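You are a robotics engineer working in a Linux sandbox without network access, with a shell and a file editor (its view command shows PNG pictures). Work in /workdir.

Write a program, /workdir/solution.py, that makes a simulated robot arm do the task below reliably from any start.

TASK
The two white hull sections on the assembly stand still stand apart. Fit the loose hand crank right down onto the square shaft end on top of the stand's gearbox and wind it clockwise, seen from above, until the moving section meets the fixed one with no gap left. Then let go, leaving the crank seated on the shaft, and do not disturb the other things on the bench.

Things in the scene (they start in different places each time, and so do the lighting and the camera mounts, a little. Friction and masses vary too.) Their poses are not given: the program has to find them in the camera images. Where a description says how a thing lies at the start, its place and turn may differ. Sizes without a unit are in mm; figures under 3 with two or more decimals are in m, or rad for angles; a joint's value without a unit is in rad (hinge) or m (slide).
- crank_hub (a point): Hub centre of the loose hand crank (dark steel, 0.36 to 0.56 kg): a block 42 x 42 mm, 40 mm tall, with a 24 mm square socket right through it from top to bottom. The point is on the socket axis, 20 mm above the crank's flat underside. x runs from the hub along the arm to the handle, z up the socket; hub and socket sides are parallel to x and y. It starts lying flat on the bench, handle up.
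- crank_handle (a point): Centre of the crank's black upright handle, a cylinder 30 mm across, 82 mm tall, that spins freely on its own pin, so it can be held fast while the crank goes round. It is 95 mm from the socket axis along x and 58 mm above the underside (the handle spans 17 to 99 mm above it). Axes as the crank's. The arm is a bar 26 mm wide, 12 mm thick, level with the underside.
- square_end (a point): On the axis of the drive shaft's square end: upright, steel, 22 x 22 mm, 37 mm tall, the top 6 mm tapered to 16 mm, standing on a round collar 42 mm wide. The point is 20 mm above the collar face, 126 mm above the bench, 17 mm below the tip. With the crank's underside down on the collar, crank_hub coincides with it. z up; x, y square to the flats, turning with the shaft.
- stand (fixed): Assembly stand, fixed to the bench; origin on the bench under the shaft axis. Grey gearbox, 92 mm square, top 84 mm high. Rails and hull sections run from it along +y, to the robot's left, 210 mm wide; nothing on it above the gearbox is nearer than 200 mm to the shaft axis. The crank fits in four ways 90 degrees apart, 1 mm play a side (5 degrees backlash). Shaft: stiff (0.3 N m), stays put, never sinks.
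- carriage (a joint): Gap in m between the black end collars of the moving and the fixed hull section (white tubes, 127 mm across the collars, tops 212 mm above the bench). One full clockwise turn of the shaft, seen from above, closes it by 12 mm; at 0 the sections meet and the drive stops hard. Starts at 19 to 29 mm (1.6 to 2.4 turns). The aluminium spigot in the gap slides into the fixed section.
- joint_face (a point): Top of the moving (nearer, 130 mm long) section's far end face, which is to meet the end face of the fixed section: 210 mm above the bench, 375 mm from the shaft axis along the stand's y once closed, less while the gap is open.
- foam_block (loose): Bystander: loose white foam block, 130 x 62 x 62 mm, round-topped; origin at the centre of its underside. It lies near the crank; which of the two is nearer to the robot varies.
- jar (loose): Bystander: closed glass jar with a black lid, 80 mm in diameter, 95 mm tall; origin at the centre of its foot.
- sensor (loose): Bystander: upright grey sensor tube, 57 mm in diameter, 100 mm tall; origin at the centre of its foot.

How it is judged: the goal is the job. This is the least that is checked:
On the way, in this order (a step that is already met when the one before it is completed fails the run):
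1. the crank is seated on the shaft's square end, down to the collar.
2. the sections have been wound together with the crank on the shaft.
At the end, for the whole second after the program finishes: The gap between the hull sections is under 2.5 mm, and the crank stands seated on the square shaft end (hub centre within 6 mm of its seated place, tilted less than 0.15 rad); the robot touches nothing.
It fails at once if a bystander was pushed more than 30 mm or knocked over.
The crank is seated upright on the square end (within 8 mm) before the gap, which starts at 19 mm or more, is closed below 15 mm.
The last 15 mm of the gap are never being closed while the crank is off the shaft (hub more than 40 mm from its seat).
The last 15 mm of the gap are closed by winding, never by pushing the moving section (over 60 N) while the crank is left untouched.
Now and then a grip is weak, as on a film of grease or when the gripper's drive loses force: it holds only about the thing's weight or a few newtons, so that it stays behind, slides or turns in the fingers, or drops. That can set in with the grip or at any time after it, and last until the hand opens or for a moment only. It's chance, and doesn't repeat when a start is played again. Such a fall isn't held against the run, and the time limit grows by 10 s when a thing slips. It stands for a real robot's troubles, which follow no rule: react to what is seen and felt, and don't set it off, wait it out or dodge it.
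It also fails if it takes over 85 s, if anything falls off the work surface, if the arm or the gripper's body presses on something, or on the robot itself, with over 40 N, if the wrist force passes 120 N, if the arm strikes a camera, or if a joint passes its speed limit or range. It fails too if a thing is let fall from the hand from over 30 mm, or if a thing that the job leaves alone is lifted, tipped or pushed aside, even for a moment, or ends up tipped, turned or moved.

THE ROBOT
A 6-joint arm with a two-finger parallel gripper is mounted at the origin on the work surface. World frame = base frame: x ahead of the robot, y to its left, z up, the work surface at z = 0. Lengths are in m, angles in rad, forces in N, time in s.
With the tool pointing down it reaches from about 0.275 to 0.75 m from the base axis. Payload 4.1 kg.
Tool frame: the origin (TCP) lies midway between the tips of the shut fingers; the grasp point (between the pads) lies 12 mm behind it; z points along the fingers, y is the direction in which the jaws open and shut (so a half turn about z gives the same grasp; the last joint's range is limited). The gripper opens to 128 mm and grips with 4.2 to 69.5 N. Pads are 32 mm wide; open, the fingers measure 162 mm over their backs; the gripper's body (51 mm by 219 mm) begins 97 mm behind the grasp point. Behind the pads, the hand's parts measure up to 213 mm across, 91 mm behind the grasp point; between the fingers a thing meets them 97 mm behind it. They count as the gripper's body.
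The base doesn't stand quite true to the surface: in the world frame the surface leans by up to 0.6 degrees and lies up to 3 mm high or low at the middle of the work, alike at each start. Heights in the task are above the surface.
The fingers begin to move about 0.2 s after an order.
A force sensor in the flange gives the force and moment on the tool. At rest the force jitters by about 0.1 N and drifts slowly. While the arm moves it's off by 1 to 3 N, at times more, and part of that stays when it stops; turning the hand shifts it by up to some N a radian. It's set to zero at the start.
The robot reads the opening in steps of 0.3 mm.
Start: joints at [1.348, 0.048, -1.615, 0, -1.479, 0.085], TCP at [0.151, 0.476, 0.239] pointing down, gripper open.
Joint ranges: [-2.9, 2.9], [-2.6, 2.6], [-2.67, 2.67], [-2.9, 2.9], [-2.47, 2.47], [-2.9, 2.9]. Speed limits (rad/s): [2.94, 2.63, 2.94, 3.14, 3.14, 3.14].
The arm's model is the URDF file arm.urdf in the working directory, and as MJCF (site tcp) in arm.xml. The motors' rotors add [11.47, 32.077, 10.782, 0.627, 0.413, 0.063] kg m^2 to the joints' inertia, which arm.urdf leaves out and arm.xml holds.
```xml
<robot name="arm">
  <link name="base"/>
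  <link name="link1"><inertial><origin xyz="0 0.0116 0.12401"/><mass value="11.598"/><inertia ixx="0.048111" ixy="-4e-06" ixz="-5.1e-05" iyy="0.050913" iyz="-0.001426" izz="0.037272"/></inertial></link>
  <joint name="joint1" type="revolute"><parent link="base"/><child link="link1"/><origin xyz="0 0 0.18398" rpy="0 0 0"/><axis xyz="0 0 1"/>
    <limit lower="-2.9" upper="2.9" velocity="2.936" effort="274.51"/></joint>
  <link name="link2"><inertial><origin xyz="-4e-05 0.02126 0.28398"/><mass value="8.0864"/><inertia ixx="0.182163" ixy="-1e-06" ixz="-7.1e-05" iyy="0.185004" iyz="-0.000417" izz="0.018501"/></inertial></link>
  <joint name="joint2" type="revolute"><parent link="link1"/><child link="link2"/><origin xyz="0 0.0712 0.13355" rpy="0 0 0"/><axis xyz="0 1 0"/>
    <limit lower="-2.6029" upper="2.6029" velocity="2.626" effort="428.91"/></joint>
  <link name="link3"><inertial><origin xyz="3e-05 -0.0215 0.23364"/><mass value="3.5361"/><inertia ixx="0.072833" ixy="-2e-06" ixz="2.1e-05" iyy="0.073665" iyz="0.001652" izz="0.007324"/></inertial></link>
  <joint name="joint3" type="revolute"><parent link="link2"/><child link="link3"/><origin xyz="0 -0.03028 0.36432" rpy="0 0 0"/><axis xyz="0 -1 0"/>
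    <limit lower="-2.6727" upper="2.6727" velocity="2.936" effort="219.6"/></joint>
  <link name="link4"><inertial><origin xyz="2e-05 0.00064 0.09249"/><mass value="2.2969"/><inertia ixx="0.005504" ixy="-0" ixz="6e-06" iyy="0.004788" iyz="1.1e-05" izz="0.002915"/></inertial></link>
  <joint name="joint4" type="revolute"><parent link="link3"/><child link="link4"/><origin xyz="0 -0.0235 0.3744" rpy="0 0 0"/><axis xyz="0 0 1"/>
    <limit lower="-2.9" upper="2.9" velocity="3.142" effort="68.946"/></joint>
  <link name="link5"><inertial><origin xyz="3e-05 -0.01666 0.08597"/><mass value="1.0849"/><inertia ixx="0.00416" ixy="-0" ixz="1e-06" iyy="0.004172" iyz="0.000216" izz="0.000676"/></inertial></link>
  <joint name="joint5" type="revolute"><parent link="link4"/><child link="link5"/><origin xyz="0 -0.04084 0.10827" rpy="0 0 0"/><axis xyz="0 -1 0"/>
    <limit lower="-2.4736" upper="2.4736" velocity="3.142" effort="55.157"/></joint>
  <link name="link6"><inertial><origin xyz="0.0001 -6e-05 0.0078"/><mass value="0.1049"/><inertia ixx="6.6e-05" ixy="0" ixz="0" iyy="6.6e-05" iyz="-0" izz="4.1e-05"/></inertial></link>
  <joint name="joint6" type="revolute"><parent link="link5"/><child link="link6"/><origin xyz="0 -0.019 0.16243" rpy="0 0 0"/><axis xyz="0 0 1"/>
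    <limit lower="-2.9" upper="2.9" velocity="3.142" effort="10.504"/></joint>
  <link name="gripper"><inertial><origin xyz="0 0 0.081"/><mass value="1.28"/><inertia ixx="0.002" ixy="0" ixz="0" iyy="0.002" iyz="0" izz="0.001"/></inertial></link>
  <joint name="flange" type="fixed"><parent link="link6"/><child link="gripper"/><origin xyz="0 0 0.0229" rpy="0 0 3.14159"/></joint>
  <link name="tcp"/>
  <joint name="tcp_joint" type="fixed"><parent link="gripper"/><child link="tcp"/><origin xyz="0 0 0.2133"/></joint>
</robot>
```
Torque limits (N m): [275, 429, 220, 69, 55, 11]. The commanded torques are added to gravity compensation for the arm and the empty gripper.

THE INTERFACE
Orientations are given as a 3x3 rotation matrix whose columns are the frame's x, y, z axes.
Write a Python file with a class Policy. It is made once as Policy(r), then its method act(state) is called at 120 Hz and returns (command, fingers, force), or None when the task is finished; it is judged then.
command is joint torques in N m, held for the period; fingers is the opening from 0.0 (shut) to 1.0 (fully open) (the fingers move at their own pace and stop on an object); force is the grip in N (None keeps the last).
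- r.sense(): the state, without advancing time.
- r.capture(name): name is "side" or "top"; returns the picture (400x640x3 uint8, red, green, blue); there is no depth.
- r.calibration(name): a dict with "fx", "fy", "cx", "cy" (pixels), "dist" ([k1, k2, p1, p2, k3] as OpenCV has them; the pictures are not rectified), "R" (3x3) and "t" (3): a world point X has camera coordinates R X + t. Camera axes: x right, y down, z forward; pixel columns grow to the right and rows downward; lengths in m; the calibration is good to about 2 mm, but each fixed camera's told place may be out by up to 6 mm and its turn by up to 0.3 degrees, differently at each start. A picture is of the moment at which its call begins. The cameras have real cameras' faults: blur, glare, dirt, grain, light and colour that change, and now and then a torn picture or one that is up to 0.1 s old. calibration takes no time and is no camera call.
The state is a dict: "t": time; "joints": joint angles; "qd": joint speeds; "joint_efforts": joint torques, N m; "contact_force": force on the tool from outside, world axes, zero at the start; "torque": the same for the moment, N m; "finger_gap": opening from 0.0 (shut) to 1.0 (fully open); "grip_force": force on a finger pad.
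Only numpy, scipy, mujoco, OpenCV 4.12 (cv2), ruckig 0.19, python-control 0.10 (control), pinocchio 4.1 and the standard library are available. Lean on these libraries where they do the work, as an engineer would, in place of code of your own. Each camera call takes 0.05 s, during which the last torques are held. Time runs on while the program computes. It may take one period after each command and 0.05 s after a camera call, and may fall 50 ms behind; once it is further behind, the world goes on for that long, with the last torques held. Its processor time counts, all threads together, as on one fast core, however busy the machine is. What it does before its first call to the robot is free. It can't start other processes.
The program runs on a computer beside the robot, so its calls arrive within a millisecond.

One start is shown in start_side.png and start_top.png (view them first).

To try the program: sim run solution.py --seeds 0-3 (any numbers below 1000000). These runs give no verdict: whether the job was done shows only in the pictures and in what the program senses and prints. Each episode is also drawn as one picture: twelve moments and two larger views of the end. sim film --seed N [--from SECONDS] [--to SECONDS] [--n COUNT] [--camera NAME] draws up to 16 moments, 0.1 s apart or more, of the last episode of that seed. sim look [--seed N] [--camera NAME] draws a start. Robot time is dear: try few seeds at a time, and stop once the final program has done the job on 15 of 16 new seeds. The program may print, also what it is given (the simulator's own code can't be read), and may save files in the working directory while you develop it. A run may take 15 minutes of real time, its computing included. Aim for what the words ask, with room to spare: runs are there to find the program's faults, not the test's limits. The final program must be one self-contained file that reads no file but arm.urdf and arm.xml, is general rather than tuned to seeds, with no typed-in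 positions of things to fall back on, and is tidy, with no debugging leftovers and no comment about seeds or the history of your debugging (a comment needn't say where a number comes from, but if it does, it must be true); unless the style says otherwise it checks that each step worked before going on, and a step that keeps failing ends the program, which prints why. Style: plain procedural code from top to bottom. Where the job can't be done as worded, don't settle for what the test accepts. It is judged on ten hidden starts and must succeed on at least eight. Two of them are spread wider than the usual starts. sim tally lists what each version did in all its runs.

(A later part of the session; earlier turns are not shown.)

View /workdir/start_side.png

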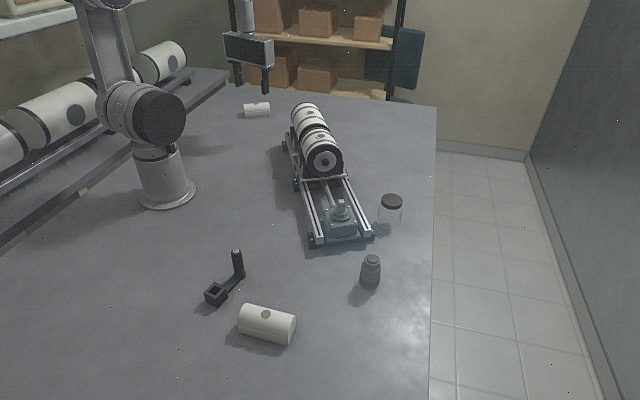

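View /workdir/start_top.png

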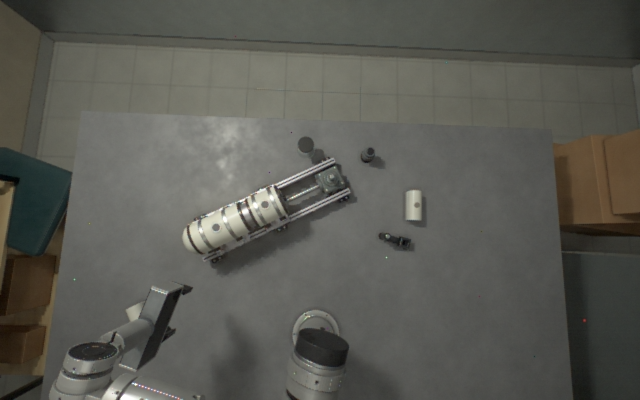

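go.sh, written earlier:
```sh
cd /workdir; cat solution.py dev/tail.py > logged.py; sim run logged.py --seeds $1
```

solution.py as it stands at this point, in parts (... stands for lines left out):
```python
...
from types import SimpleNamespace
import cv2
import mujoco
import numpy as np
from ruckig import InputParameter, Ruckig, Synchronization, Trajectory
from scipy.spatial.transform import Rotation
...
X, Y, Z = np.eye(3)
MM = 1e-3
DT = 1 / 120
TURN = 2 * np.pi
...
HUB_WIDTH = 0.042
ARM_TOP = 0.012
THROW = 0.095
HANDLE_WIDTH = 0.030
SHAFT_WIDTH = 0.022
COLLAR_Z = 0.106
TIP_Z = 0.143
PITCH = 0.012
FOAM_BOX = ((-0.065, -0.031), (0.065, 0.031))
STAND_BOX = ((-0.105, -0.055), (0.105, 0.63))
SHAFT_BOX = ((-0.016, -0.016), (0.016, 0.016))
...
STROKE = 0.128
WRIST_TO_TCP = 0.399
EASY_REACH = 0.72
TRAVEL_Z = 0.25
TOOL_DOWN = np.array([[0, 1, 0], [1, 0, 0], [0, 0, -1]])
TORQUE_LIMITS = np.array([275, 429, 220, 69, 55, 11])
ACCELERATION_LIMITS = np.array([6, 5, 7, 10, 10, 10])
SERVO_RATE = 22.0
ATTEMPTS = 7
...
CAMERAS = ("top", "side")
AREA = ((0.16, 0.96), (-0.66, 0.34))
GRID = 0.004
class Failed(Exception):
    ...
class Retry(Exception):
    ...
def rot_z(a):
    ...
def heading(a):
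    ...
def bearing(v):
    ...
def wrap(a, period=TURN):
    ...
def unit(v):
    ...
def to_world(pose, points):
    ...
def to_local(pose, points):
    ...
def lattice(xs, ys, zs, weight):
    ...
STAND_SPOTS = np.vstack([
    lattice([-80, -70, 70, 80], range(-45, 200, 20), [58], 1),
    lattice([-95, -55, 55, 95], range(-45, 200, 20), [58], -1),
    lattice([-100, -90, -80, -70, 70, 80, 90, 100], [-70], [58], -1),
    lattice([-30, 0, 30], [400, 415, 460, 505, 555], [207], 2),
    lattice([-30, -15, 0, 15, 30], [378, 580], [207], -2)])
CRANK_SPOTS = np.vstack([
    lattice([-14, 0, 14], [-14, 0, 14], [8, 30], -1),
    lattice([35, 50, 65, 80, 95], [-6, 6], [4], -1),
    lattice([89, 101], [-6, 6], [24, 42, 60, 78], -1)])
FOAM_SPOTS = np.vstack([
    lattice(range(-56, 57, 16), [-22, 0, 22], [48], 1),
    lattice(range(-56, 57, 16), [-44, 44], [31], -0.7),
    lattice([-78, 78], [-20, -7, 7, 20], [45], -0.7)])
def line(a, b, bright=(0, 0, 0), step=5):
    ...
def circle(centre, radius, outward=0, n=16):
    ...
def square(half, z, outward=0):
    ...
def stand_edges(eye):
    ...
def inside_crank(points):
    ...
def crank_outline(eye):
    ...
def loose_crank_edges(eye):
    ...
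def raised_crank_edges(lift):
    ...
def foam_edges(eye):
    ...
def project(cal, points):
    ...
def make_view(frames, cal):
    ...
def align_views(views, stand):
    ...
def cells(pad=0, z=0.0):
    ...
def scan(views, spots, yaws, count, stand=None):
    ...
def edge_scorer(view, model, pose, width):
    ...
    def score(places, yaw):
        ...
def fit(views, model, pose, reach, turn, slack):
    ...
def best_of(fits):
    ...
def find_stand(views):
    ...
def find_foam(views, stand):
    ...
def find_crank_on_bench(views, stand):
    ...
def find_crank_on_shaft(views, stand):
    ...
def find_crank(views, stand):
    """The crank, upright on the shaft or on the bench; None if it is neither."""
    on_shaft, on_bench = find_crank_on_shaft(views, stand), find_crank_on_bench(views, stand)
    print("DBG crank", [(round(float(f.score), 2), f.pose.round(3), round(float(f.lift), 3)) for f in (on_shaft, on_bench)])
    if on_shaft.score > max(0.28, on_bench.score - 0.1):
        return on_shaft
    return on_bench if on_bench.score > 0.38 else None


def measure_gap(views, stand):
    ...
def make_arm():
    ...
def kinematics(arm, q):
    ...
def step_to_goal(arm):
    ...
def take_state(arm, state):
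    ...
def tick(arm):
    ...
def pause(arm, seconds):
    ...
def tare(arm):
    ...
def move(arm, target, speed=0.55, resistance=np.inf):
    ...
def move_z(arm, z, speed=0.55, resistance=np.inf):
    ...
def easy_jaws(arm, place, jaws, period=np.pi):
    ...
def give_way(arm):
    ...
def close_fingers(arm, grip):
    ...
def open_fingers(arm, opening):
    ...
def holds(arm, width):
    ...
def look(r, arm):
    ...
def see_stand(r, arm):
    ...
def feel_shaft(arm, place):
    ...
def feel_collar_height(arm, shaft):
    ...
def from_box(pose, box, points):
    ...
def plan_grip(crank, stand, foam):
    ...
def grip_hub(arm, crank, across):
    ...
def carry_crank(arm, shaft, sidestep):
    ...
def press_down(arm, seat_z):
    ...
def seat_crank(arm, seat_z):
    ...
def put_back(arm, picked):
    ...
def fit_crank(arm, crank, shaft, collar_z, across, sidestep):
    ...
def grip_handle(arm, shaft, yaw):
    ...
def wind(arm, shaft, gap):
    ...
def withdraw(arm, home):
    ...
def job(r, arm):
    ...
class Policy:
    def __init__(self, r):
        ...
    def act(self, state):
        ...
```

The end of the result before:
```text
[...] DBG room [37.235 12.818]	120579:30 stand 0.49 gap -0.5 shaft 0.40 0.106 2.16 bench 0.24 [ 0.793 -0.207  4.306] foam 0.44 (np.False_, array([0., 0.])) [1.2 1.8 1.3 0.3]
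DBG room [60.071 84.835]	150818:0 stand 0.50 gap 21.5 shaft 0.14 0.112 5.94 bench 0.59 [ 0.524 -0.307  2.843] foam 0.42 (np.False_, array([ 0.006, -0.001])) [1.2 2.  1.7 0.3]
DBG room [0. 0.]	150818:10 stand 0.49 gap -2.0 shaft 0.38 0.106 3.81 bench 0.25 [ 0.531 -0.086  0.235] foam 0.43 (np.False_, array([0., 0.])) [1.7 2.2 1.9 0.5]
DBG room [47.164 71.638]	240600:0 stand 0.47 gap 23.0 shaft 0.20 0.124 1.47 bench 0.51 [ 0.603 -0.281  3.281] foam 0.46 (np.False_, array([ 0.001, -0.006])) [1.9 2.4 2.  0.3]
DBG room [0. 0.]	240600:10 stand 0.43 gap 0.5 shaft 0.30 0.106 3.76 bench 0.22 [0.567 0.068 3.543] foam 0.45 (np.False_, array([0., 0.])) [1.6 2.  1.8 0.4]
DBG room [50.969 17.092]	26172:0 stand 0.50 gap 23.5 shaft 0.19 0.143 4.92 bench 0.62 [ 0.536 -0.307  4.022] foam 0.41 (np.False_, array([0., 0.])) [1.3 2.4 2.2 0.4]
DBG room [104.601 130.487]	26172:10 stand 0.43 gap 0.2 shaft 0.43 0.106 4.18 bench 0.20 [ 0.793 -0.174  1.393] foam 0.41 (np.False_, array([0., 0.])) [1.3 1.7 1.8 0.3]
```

```bash
cd /workdir; sed -i 's/max(0.28, on_bench.score - 0.1)/max(0.24, on_bench.score - 0.2)/' solution.py; time bash dev/go.sh 5-12 | grep -v drawn
```

```text
seed 5: ran (45.93 s, 2.66 s of it while the program computed)
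  peaks (forces smoothed over 0.04 s; joint_speed as a share of its limit): {'wrist_N': 24.93, 'joint_speed': 0.59}
  printed:
    DBG stand [ 0.503 -0.066 -0.287] 0.46
    DBG crank [(0.14, array([ 0.499, -0.064,  4.959]), 0.118), (0.56, array([ 0.413, -0.25 ,  1.351]), 0.0)]
    DBG gap 0.026500000000000003
    DBG room [73.845 72.163]
    DBG shaft [ 3.138 -1.345] 55.25 [29.343 22.791 28.204] [1.274 0.983 1.045] [-0.013  0.013 -0.013]
    DBG collar 0.1047113530120319 0.0005697743190661478
    DBG underside -0.0017090707418578772
    DBG weight 4.595555758033035 [0. 0.] 0.041593525291828796
    DBG press 23.8083 True [  1.58   -0.837 -67.842   0.13 ] -1.2620591189113906
    DBG handle 0.02905849027237354 [0.496 0.314] 0.0
    DBG wound 39.4083 0.02863532489261202 0.026500000000000003
    DBG crank [(0.41, array([ 0.504, -0.071,  5.045]), 0.106), (0.29, array([ 0.54 , -0.144,  2.006]), 0.0)]
    DBG gap -0.0012500000000000002
    Done: the drive is at its stop, the gap measures -1.3 mm and the crank is seated.
    LOG 87874
seed 6: ran (44.06 s, 2.87 s of it while the program computed)
  peaks (forces smoothed over 0.04 s; joint_speed as a share of its limit): {'wrist_N': 25.15, 'joint_speed': 0.6}
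  printed:
    DBG stand [ 0.596 -0.149 -0.246] 0.53
    DBG crank [(0.11, array([ 0.602, -0.146,  1.964]), 0.112), (0.61, array([ 0.441, -0.308,  0.67 ]), 0.0)]
    DBG gap 0.0235
    DBG room [84.869 90.55 ]
    DBG shaft [-0.599 -1.853] 42.5 [29.913 26.779 25.355] [1.17  0.842 0.822] [-0.011  0.011 -0.011]
    DBG collar 0.10388884247988343 0.0005697743190661478
    DBG underside -0.00227500160135204
    DBG weight 4.342119871339083 [0. 0.] 0.041593525291828796
    DBG press 23.3583 True [  0.268  -0.469 -66.629  -0.038] 0.20751698377549643
    DBG handle 0.02905849027237354 [0.205 0.221] 0.0
    DBG wound 37.4833 0.02508365668887732 0.0235
    DBG crank [(0.48, array([ 0.599, -0.148,  0.355]), 0.106), (0.23, array([ 0.692, -0.196,  5.906]), 0.0)]
    DBG gap -0.00075
    Done: the drive is at its stop, the gap measures -0.8 mm and the crank is seated.
    LOG 84422
seed 7: ran (41.62 s, 2.33 s of it while the program computed)
  peaks (forces smoothed over 0.04 s; joint_speed as a share of its limit): {'wrist_N': 24.85, 'joint_speed': 0.58}
  printed:
    DBG stand [0.667 0.014 0.231] 0.52
    DBG crank [(0.18, array([0.672, 0.02 , 1.471]), 0.143), (0.62, array([ 0.579, -0.17 ,  4.343]), 0.0)]
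    DBG gap 0.0185
    DBG room [57.234 83.141]
    DBG shaft [-0.2  -0.56] 87.75 [28.774 29.058 21.936] [0.915 1.307 0.949] [-0.007  0.007 -0.007]
    DBG collar 0.10468568246485456 0.0005697743190661478
    DBG underside -0.0020660597220427852
    DBG weight 4.200546984319647 [0. 0.] 0.041593525291828796
    DBG press 22.8167 True [  0.095  -0.075 -66.251   0.642] -0.002764131669691361
    DBG handle 0.02962826459143969 [ 0.345 -3.69 ] 0.1056754365425319
    DBG wound 35.3583 0.0197645309592274 0.0185
    DBG crank [(0.45, array([0.665, 0.017, 0.8  ]), 0.106), (0.26, array([0.553, 0.053, 5.07 ]), 0.0)]
    DBG gap -0.0005
    Done: the drive is at its stop, the gap measures -0.5 mm and the crank is seated.
    LOG 79246
seed 8: ran (43.83 s, 2.76 s of it while the program computed)
  peaks (forces smoothed over 0.04 s; joint_speed as a share of its limit): {'wrist_N': 24.46, 'joint_speed': 0.59}
  printed:
    DBG stand [ 0.446 -0.083 -0.16 ] 0.53
    DBG crank [(0.14, array([ 0.452, -0.088,  1.229]), 0.118), (0.66, array([ 0.398, -0.409,  0.7  ]), 0.0)]
    DBG gap 0.022250000000000002
    DBG room [ 89.111 120.1  ]
    DBG shaft [1.788 6.919] 75.5 [25.925 26.21  29.913] [0.888 0.836 1.199] [ 0. -0.  0.]
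    DBG collar 0.10481538908317302 0.0005697743190661478
    DBG underside -0.002682630623111127
    DBG weight 5.308188294656038 [0. 0.] 0.041593525291828796
    DBG press 24.1333 True [  0.057  -0.116 -65.358  -0.582] 0.14413488802456076
    DBG handle 0.029343377431906615 [0.674 2.899] 0.0
    DBG wound 37.4083 0.023048148732491693 0.022250000000000002
    DBG crank [(0.54, array([ 0.447, -0.079,  2.046]), 0.106), (0.24, array([ 0.554, -0.036,  4.661]), 0.0)]
    DBG gap -0.0005000000000000002
    Done: the drive is at its stop, the gap measures -0.5 mm and the crank is seated.
    LOG 281802
seed 9: ran (42.81 s, 2.32 s of it while the program computed)
  peaks (forces smoothed over 0.04 s; joint_speed as a share of its limit): {'wrist_N': 22.95, 'joint_speed': 0.63}
  printed:
    DBG stand [ 0.678 -0.074  0.278] 0.49
    DBG crank [(0.14, array([ 0.675, -0.079,  5.139]), 0.106), (0.58, array([ 0.535, -0.205,  3.976]), 0.0)]
    DBG gap 0.020749999999999998
    DBG room [28.358 16.887]
    DBG shaft [-1.166 -1.669] 74.0 [26.21  25.64  29.913] [1.002 0.966 1.193] [ 0.002 -0.002  0.002]
    DBG collar 0.10424809961742522 0.0005697743190661478
    DBG underside -0.002059343696740424
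    DBG weight 3.9800750927486703 [0. 0.] 0.041593525291828796
    DBG press 23.1583 True [  0.16   -0.009 -66.7     0.56 ] -0.007229153115795306
    DBG handle 0.029343377431906615 [ 0.939 -2.959] 0.13967228477007407
    DBG wound 36.5833 0.022218867713223338 0.020749999999999998
    DBG crank [(0.41, array([ 0.679, -0.077,  5.613]), 0.106), (0.22, array([ 0.8  , -0.242,  1.729]), 0.0)]
    DBG gap -0.00075
    Done: the drive is at its stop, the gap measures -0.8 mm and the crank is seated.
    LOG 221299
seed 10: ran (43.53 s, 2.8 s of it while the program computed)
  peaks (forces smoothed over 0.04 s; joint_speed as a share of its limit): {'wrist_N': 26.15, 'joint_speed': 0.58}
  printed:
    DBG stand [ 0.441  0.116 -0.226] 0.45
    DBG crank [(0.13, array([0.444, 0.119, 2.029]), 0.112), (0.48, array([ 0.413, -0.43 ,  1.535]), 0.0)]
    DBG gap 0.021
    DBG room [124.694 108.497]
    DBG shaft [ 4.477 -6.98 ] 16.5 [29.913 25.64  26.495] [1.189 0.872 0.822] [ 0.01 -0.01  0.01]
    DBG collar 0.10586264795336557 0.0005697743190661478
    DBG underside -0.0027459883444923734
    DBG weight 4.856005686222973 [0. 0.] 0.041593525291828796
    DBG press 25.2917 True [  4.355   1.915 -64.05    0.153] 0.3413013413571808
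    DBG handle 0.029343377431906615 [-0.659  2.911] 0.0
    DBG wound 37.4583 0.021171795719197934 0.021
    DBG crank [(0.27, array([0.441, 0.112, 3.533]), 0.106), (0.18, array([ 0.801, -0.259,  2.208]), 0.0)]
    DBG gap 0.00025
    Done: the drive is at its stop, the gap measures 0.2 mm and the crank is seated.
    LOG 184151
seed 11: ran (71.97 s, 3.8 s of it while the program computed)
  peaks (forces smoothed over 0.04 s; joint_speed as a share of its limit): {'wrist_N': 25.18, 'joint_speed': 0.68}
  printed:
    DBG stand [ 0.533 -0.152  0.068] 0.48
    DBG crank [(0.12, array([ 0.532, -0.158,  3.346]), 0.124), (0.51, array([ 0.398, -0.287,  4.73 ]), 0.0)]
    DBG gap 0.02275
    DBG room [32.024 56.817]
    DBG shaft [ 3.877 -0.098] 25.0 [28.204 29.343 22.791] [0.996 1.314 1.048] [-0.001  0.001 -0.001]
    DBG collar 0.10401471120768281 0.0005697743190661478
    DBG underside -0.0023423160587593035
    DBG weight 4.873533206655855 [0. 0.] 0.041593525291828796
    DBG press 24.7 False [  0.89    0.584 -64.169  -6.966] 2.473923890407459
    DBG press 29.475 False [  0.738   0.969 -42.544  -7.292] 2.4556149023325924
    DBG press 32.7167 False [-5.049 -1.776 -5.901 -1.031] 39.09929911361115
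    At 36.2 s: the crank would not go down on the shaft.
    DBG crank [(0.12, array([ 0.533, -0.146,  3.48 ]), 0.124), (0.51, array([ 0.399, -0.288,  4.73 ]), 0.0)]
    DBG gap 0.02275
    DBG room [32.694 57.886]
    DBG underside -0.002344444386979245
    DBG weight 4.838715870913402 [0. 0.] 0.041593525291828796
    DBG press 51.8583 True [  0.469   0.191 -66.685   0.867] -0.04418162188735142
    DBG handle 0.02905849027237354 [ 0.224 -0.082] 0.0
    DBG wound 65.4083 0.02392768920747313 0.02275
    DBG crank [(0.41, array([ 0.535, -0.155,  5.394]), 0.106), (0.2, array([ 0.679, -0.187,  5.919]), 0.0)]
    DBG gap -0.0005
    Done: the drive is at its stop, the gap measures -0.5 mm and the crank is seated.
    LOG 258747
seed 12: ran (44.92 s, 2.59 s of it while the program computed)
  peaks (forces smoothed over 0.04 s; joint_speed as a share of its limit): {'wrist_N': 23.78, 'joint_speed': 0.64}
  printed:
    DBG stand [ 0.438 -0.008 -0.387] 0.44
    DBG crank [(0.11, array([ 0.441, -0.007,  1.937]), 0.112), (0.55, array([ 0.55 , -0.291,  4.63 ]), 0.0)]
    DBG gap 0.02625
    DBG room [33.573  2.632]
    DBG shaft [ 4.338 -2.732] 14.0 [29.913 26.21  25.64 ] [1.195 0.974 0.971] [-0.002  0.002 -0.002]
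    DBG collar 0.10516711396517565 0.0005697743190661478
    DBG underside -0.0027532982991389406
    DBG weight 5.018237868292774 [0. 0.] 0.041593525291828796
    DBG press 23.9083 True [  0.097  -0.078 -65.181   0.435] -0.10125943327016218
    DBG handle 0.029343377431906615 [ 0.009 -2.568] 0.0
    DBG wound 38.8167 0.027353708771924848 0.02625
    DBG crank [(0.45, array([ 0.437, -0.006,  3.392]), 0.106), (0.24, array([ 0.773, -0.115,  1.85 ]), 0.0)]
    DBG gap -0.0005
    Done: the drive is at its stop, the gap measures -0.5 mm and the crank is seated.
    LOG 11849
8 run

real	4m0.670s
user	0m0.113s
sys	0m0.024s
```

```bash
cd /workdir; python - <<'E'
import pickle,numpy as np
np.set_printoptions(precision=2,suppress=True,linewidth=200)
for f,a,b,s in[(184151,21.8,25.4,12),(258747,16,24.8,20),(87874,23,23.9,6)]:
  L,im,cal=pickle.load(open(f'data/log_{f}.pkl','rb'))
  for l in [l for l in L if a<l['t']<b][::s]: print(round(l['t'],2),l['hand'][:3]*1e3,round(l['hand'][3],2),l['contact_force'],l['torque'],round(l['finger_gap']*128,1),round(l['grip_force'],1),l['where'][10:])
  print()
E
```

```text
21.81 [443.34  82.12 183.72] -1.3 [ 1.5   4.69 -6.7 ] [ 0.25 -0.07  0.01] 41.6 64.8 carry_crank/move/tick
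21.91 [444.23 102.65 183.75] -1.29 [ 1.3   3.36 -5.  ] [ 0.19 -0.04  0.03] 41.6 64.8 carry_crank/move/tick
22.01 [444.43 108.65 183.77] -1.28 [ 1.21  1.76 -5.44] [-0.06 -0.07  0.01] 41.6 64.8 carry_crank/move/tick
22.11 [444.45 109.29 183.77] -1.28 [ 0.72  0.9  -4.82] [-0.18 -0.05  0.02] 41.6 64.8 seat_crank/tare/pause/tick
22.21 [444.54 109.63 183.76] -1.28 [ 0.87  0.84 -5.16] [-0.17 -0.04  0.02] 41.6 64.8 seat_crank/tare/tick
22.31 [444.92 109.75 182.13] -1.28 [ 1.16  1.31 -4.05] [-0.16 -0.12 -0.  ] 41.6 64.8 seat_crank/press_down/tick
22.41 [445.15 109.83 179.93] -1.28 [ 1.2   1.53 -4.54] [-0.18 -0.05  0.02] 41.6 64.8 seat_crank/press_down/tick
22.51 [445.2  109.71 177.5 ] -1.28 [ 1.31  1.18 -4.79] [-0.21 -0.05  0.02] 41.6 64.8 seat_crank/press_down/tick
22.61 [445.21 109.56 175.03] -1.28 [ 0.72  1.09 -5.03] [-0.21 -0.05  0.01] 41.6 64.8 seat_crank/press_down/tick
22.71 [445.21 109.47 172.6 ] -1.28 [ 0.99  1.2  -5.15] [-0.19 -0.04  0.01] 41.6 64.8 seat_crank/press_down/tick
22.81 [445.19 109.41 170.16] -1.28 [ 0.61  1.38 -4.91] [-0.22 -0.05  0.01] 41.6 64.8 seat_crank/press_down/tick
22.91 [445.18 109.39 167.77] -1.28 [ 0.73  1.44 -4.55] [-0.21 -0.04 -0.  ] 41.6 64.8 seat_crank/press_down/tick
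23.01 [445.19 109.38 165.42] -1.28 [ 0.96  1.76 -4.63] [-0.2  -0.06  0.02] 41.6 64.8 seat_crank/press_down/tick
23.11 [445.21 109.39 163.11] -1.28 [ 0.98  1.09 -4.62] [-0.21 -0.03  0.02] 41.6 64.8 seat_crank/press_down/tick
23.21 [445.21 109.39 160.75] -1.28 [ 0.95  1.49 -4.86] [-0.19 -0.05  0.02] 41.6 64.8 seat_crank/press_down/tick
23.31 [445.22 109.4  158.37] -1.28 [ 1.09  0.93 -4.82] [-0.2  -0.04  0.02] 41.6 64.8 seat_crank/press_down/tick
23.41 [445.33 109.43 156.19] -1.28 [ 3.61  1.94 -2.93] [-0.05 -0.77  0.03] 41.6 64.8 seat_crank/press_down/tick
23.51 [446.35 109.78 154.09] -1.28 [ 3.49  2.5  -2.9 ] [-0.01 -0.72  0.02] 41.6 64.8 seat_crank/press_down/tick
23.61 [447.27 110.1  151.99] -1.28 [ 5.11  2.35 -1.66] [ 0.05 -1.    0.03] 41.6 64.8 seat_crank/press_down/tick
23.71 [447.96 110.34 150.02] -1.28 [ 6.35  3.56 -4.43] [ 0.2  -1.39  0.07] 41.6 64.8 seat_crank/press_down/tick
23.81 [448.2  110.43 147.53] -1.28 [ 4.98  2.41 -4.71] [ 0.06 -1.01  0.06] 41.6 64.8 seat_crank/press_down/tick
23.91 [448.24 110.55 145.15] -1.28 [ 4.4   2.26 -4.27] [ 0.   -0.84  0.05] 41.6 64.8 seat_crank/press_down/tick
24.01 [448.25 110.71 142.84] -1.28 [ 2.88  2.05 -4.31] [-0.06 -0.6   0.03] 41.6 64.8 seat_crank/press_down/tick
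24.11 [448.25 110.84 140.55] -1.28 [ 2.57  1.77 -4.52] [-0.11 -0.35  0.03] 41.6 64.8 seat_crank/press_down/tick
24.21 [448.27 110.9  138.16] -1.28 [ 1.24  1.57 -5.04] [-0.17 -0.14  0.03] 41.6 64.8 seat_crank/press_down/tick
24.31 [448.38 110.97 135.82] -1.28 [ 1.66  1.16 -4.54] [-0.19 -0.06  0.02] 41.6 64.8 seat_crank/press_down/tick
24.41 [448.77 111.13 133.49] -1.28 [ 0.9   1.26 -4.37] [-0.21 -0.04  0.01] 41.6 64.8 seat_crank/press_down/tick
24.51 [449.17 111.27 131.17] -1.28 [ 0.89  1.27 -4.87] [-0.2  -0.05  0.01] 41.6 64.8 seat_crank/press_down/tick
24.61 [449.4  111.35 128.84] -1.28 [ 0.98  1.36 -4.36] [-0.21 -0.06  0.01] 41.6 64.8 seat_crank/press_down/tick
24.71 [449.48 111.38 126.52] -1.28 [ 1.25  1.38 -4.25] [-0.22 -0.05  0.01] 41.6 64.8 seat_crank/press_down/tick
24.81 [449.49 111.38 124.2 ] -1.28 [ 0.82  1.58 -4.71] [-0.22 -0.03  0.02] 41.6 64.8 seat_crank/press_down/tick
24.91 [449.49 111.38 121.83] -1.28 [ 0.87  1.56 -4.5 ] [-0.2  -0.05  0.01] 41.6 64.8 seat_crank/press_down/tick
25.01 [449.53 111.38 119.71] -1.28 [-3.88  0.89 21.35] [-0.06  1.08  0.05] 41.6 64.8 seat_crank/press_down/tick
25.11 [449.53 111.38 119.72] -1.28 [ 0.26  0.8  17.62] [-0.09  0.17  0.02] 41.6 64.8 seat_crank/press_down/tick
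25.21 [449.53 111.38 119.71] -1.28 [ 0.04  0.81 20.8 ] [-0.06  0.2   0.02] 41.6 64.8 seat_crank/press_down/tick
25.31 [449.53 111.38 119.7 ] -1.28 [ 0.4   0.45 23.12] [-0.14  0.2   0.01] 41.6 64.8 move_z/move/tick

16.01 [ 402.24 -287.23   69.37] -1.55 [-1.13  1.36  0.41] [ 0.   -0.01  0.02] 60.1 0.0 grip_hub/move_z/move/tick
16.18 [ 402.26 -287.25   52.65] -1.55 [-1.09  1.55  1.02] [ 0.   -0.01  0.02] 60.1 0.0 grip_hub/move_z/move/tick
16.34 [ 402.27 -287.25   35.97] -1.55 [-0.79  1.09  0.53] [ 0.   -0.01  0.02] 60.1 0.0 grip_hub/move_z/move/tick
16.51 [ 402.18 -287.2    20.97] -1.55 [-2.05  0.95 -1.23] [-0.   -0.    0.02] 60.1 0.0 grip_hub/move_z/move/tick
16.68 [ 402.27 -287.25   19.26] -1.55 [-2.31  1.5   0.37] [0.   0.01 0.02] 60.1 0.0 grip_hub/move_z/move/tick
16.84 [ 402.25 -287.24   16.64] -1.55 [-2.05  1.71  0.43] [-0.01 -0.    0.02] 60.1 0.0 grip_hub/move_z/move/tick
17.01 [ 402.28 -287.25   14.25] -1.55 [-1.58  1.54  0.29] [-0.   -0.01  0.02] 60.1 0.0 grip_hub/move_z/move/tick
17.18 [ 402.26 -287.25   11.76] -1.55 [-1.9   0.67  0.24] [-0.   -0.    0.01] 60.1 0.0 grip_hub/move_z/move/tick
17.34 [ 402.26 -287.26    9.71] -1.55 [-3.13  2.09  7.03] [-0.09  0.27 -0.02] 60.1 3.4 grip_hub/move_z/move/tick
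17.51 [ 402.95 -287.65   10.86] -1.55 [-1.56  1.3  -0.18] [-0.01 -0.01  0.02] 60.1 0.0 grip_hub/tare/pause/tick
17.68 [ 402.74 -287.53   10.92] -1.55 [-1.12  1.26 -0.44] [-0.02  0.01  0.02] 60.1 0.0 grip_hub/close_fingers/tick
17.84 [ 402.35 -287.3    11.09] -1.55 [-1.32  1.25 -0.44] [-0.01 -0.    0.02] 60.1 0.0 grip_hub/close_fingers/tick
18.01 [ 402.14 -287.08   11.11] -1.55 [-0.58 -0.8  -4.18] [-0.12 -0.12  0.03] 41.6 65.0 grip_hub/close_fingers/tick
18.18 [ 402.11 -287.06   11.12] -1.55 [-0.97  1.28 -3.99] [ 0.23 -0.05  0.02] 41.6 65.0 carry_crank/move/tick
18.34 [ 402.27 -287.16   19.26] -1.55 [-1.34  0.96 -4.61] [ 0.18 -0.02  0.02] 41.6 65.0 carry_crank/move/tick
18.51 [ 402.28 -287.16   22.9 ] -1.55 [-1.96  1.51 -5.25] [ 0.19 -0.02  0.02] 41.6 65.0 carry_crank/tare/pause/tick
18.68 [ 402.27 -287.15   23.13] -1.55 [-1.59  1.72 -5.42] [ 0.19 -0.03  0.02] 41.6 65.0 carry_crank/move_z/move/tick
18.84 [ 402.24 -287.13   36.99] -1.55 [-1.36  1.25 -7.04] [ 0.22 -0.02  0.03] 41.6 65.0 carry_crank/move_z/move/tick
19.01 [ 402.47 -287.26   87.73] -1.55 [-2.63  2.25 -5.56] [0.27 0.01 0.04] 41.6 65.0 carry_crank/move_z/move/tick
19.18 [ 402.47 -287.24  144.99] -1.55 [-1.12  1.97 -2.42] [ 0.18 -0.02  0.02] 41.6 65.0 carry_crank/move_z/move/tick
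19.34 [ 402.29 -287.13  180.53] -1.55 [-1.65  1.57 -2.34] [0.17 0.   0.01] 41.6 65.0 carry_crank/move_z/move/tick
19.51 [ 402.26 -286.88  184.11] -1.55 [-3.36  0.05 -5.51] [0.01 0.17 0.  ] 41.6 65.0 carry_crank/move/tick
19.68 [ 423.47 -265.64  184.66] -1.49 [-4.39 -2.51 -4.3 ] [-0.2   0.43 -0.04] 41.6 65.0 carry_crank/move/tick
19.84 [ 481.49 -208.12  184.31] -1.31 [-1.11  1.6  -6.08] [ 0.31 -0.07  0.04] 41.6 65.0 carry_crank/move/tick
20.01 [ 528.43 -161.64  184.19] -1.16 [ 1.63  3.74 -5.21] [ 0.57 -0.34  0.07] 41.6 65.0 carry_crank/move/tick
20.18 [ 536.78 -152.21  184.15] -1.13 [-1.62  0.31 -5.46] [0.16 0.11 0.01] 41.6 65.0 seat_crank/tare/pause/tick
20.34 [ 537.38 -151.33  184.12] -1.13 [-1.35  1.06 -5.66] [0.19 0.06 0.02] 41.6 65.0 seat_crank/tare/tick
20.51 [ 536.26 -151.1   180.62] -1.13 [-1.66  0.63 -5.13] [0.19 0.11 0.01] 41.6 65.0 seat_crank/press_down/tick
20.68 [ 536.9  -151.5   176.66] -1.13 [-1.77  0.71 -5.15] [0.18 0.06 0.02] 41.6 65.0 seat_crank/press_down/tick
20.84 [ 537.25 -151.8   172.63] -1.13 [-1.72  0.73 -4.62] [0.18 0.08 0.01] 41.6 65.0 seat_crank/press_down/tick
21.01 [ 537.31 -151.86  168.71] -1.13 [-1.72  0.91 -5.08] [0.19 0.08 0.02] 41.6 65.0 seat_crank/press_down/tick
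21.18 [ 537.32 -151.87  164.85] -1.13 [-1.12  0.77 -4.45] [0.19 0.08 0.01] 41.6 65.0 seat_crank/press_down/tick
21.34 [ 537.3  -151.86  160.98] -1.13 [-1.38  0.48 -4.89] [0.19 0.08 0.01] 41.6 65.0 seat_crank/press_down/tick
21.51 [ 537.32 -151.87  157.11] -1.13 [-1.5   0.35 -5.22] [0.2  0.08 0.02] 41.6 65.0 seat_crank/press_down/tick
21.68 [ 537.29 -151.87  153.17] -1.13 [-1.91  0.86 -5.12] [0.19 0.08 0.02] 41.6 65.0 seat_crank/press_down/tick
21.84 [ 537.33 -151.87  149.26] -1.13 [-1.75  0.54 -4.54] [0.19 0.05 0.02] 41.6 65.0 seat_crank/press_down/tick
22.01 [ 537.34 -151.88  145.35] -1.13 [-1.7   1.07 -4.63] [0.2  0.03 0.02] 41.6 65.0 seat_crank/press_down/tick
22.18 [ 537.35 -151.88  141.47] -1.13 [-1.1   0.59 -4.58] [0.22 0.02 0.02] 41.6 65.0 seat_crank/press_down/tick
22.34 [ 537.42 -152.02  137.59] -1.13 [-0.74  1.15 -4.78] [ 0.24 -0.07  0.02] 41.6 65.0 seat_crank/press_down/tick
22.51 [ 537.45 -152.04  133.7 ] -1.13 [-0.28  1.18 -4.56] [ 0.24 -0.06  0.03] 41.6 65.0 seat_crank/press_down/tick
22.68 [ 537.46 -152.04  129.77] -1.13 [-0.81  0.89 -4.92] [ 0.26 -0.06  0.02] 41.6 65.0 seat_crank/press_down/tick
22.84 [ 537.48 -152.05  125.88] -1.13 [-0.26  0.9  -4.91] [ 0.24 -0.07  0.02] 41.6 65.0 seat_crank/press_down/tick
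23.01 [ 537.51 -152.06  122.01] -1.13 [-1.1   0.65 -4.38] [ 0.23 -0.04  0.02] 41.6 65.0 seat_crank/press_down/tick
23.18 [ 537.56 -152.13  120.  ] -1.13 [-1.16  3.02 14.64] [ 0.98  0.37 -0.01] 41.6 65.0 seat_crank/press_down/tick
23.34 [ 537.57 -152.11  119.97] -1.13 [-1.11  2.27 20.24] [ 0.85  0.39 -0.05] 41.6 65.0 seat_crank/press_down/tick
23.51 [ 537.57 -152.1   119.97] -1.13 [-1.43  1.99 21.13] [ 0.73  0.37 -0.1 ] 41.6 65.0 seat_crank/press_down/tick
23.68 [ 537.96 -151.91  119.97] -1.03 [-0.24  4.39 21.97] [ 1.27  0.19 -0.07] 41.6 65.0 seat_crank/press_down/tick
23.84 [ 538.05 -151.52  119.98] -1.0 [-2.94 -0.24 18.61] [ 0.28  0.76 -0.11] 41.6 65.0 seat_crank/press_down/tick
24.01 [ 538.01 -151.59  120.  ] -1.06 [-2.06  0.   16.43] [0.19 0.52 0.08] 41.6 65.0 seat_crank/press_down/tick
24.18 [ 537.91 -151.9   120.  ] -1.19 [ 0.23  2.27 18.02] [ 0.67 -0.12  0.14] 41.6 65.0 seat_crank/press_down/tick
24.34 [ 538.1  -151.74  119.99] -1.26 [-0.92  0.78 18.89] [0.36 0.23 0.3 ] 41.6 65.0 seat_crank/press_down/tick
24.51 [ 538.12 -151.73  119.99] -1.26 [-1.88  1.71 19.58] [ 0.59  0.39 -0.02] 41.6 65.0 seat_crank/press_down/tick
24.68 [ 538.18 -151.46  119.99] -1.16 [-1.92  1.87 19.11] [ 0.66  0.3  -0.04] 41.6 65.0 seat_crank/press_down/tick

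23.01 [507.28 -68.46 122.45] -2.18 [ 4.25 -2.44 -4.88] [-0.3  -0.15 -0.16] 41.6 65.0 seat_crank/press_down/tick
23.06 [507.28 -68.46 121.24] -2.18 [ 4.28 -2.79 -5.02] [-0.33 -0.15 -0.16] 41.6 65.0 seat_crank/press_down/tick
23.11 [507.29 -68.47 120.05] -2.18 [ 4.14 -2.81 -5.08] [-0.31 -0.14 -0.15] 41.6 65.0 seat_crank/press_down/tick
23.16 [507.27 -68.47 118.83] -2.18 [ 3.25 -2.87 -4.89] [-0.32 -0.14 -0.15] 41.6 65.0 seat_crank/press_down/tick
23.21 [507.34 -68.54 118.53] -2.18 [ 2.47 -4.38 12.21] [-0.48  0.09 -0.14] 41.6 65.0 seat_crank/press_down/tick
23.26 [507.33 -68.57 118.49] -2.18 [ 2.65 -2.29 15.64] [ 0.05 -0.04 -0.14] 41.6 65.0 seat_crank/press_down/tick
23.31 [507.35 -68.58 118.38] -2.18 [ 2.61 -2.92 15.47] [-0.11 -0.07 -0.12] 41.6 65.0 seat_crank/press_down/tick
23.36 [507.39 -68.59 118.13] -2.18 [ 3.17 -3.43 15.93] [-0.18 -0.12 -0.13] 41.6 65.0 seat_crank/press_down/tick
23.41 [507.41 -68.61 117.83] -2.18 [ 3.24 -3.6  15.74] [-0.23 -0.13 -0.12] 41.6 65.0 seat_crank/press_down/tick
23.46 [507.43 -68.63 117.52] -2.18 [ 3.3  -2.96 15.98] [-0.13 -0.19 -0.12] 41.6 65.0 seat_crank/press_down/tick
23.51 [507.45 -68.65 117.2 ] -2.18 [ 3.6  -3.33 15.91] [-0.2  -0.21 -0.12] 41.6 65.0 seat_crank/press_down/tick
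23.56 [507.47 -68.63 116.96] -2.18 [ 3.12 -2.35 19.77] [ 0.09 -0.16 -0.11] 41.6 67.3 seat_crank/press_down/tick
23.61 [507.47 -68.63 116.95] -2.18 [ 3.29 -2.58 19.83] [ 0.15 -0.2  -0.12] 41.6 67.6 seat_crank/press_down/tick
23.66 [507.47 -68.63 116.95] -2.18 [ 3.54 -2.35 20.02] [ 0.14 -0.2  -0.12] 41.6 67.6 seat_crank/press_down/tick
23.71 [507.47 -68.63 116.95] -2.18 [ 3.5  -2.07 20.41] [ 0.15 -0.21 -0.11] 41.6 67.7 seat_crank/press_down/tick
23.76 [507.47 -68.63 116.95] -2.18 [ 3.47 -2.38 20.16] [ 0.15 -0.22 -0.12] 41.6 67.7 seat_crank/press_down/tick
23.81 [507.47 -68.63 116.95] -2.18 [ 3.47 -2.39 20.23] [ 0.14 -0.23 -0.11] 41.6 67.7 move_z/move/tick
23.86 [507.47 -68.63 116.98] -2.18 [ 3.25 -2.48 15.46] [ 0.04 -0.21 -0.12] 41.6 67.4 move_z/move/tick
```

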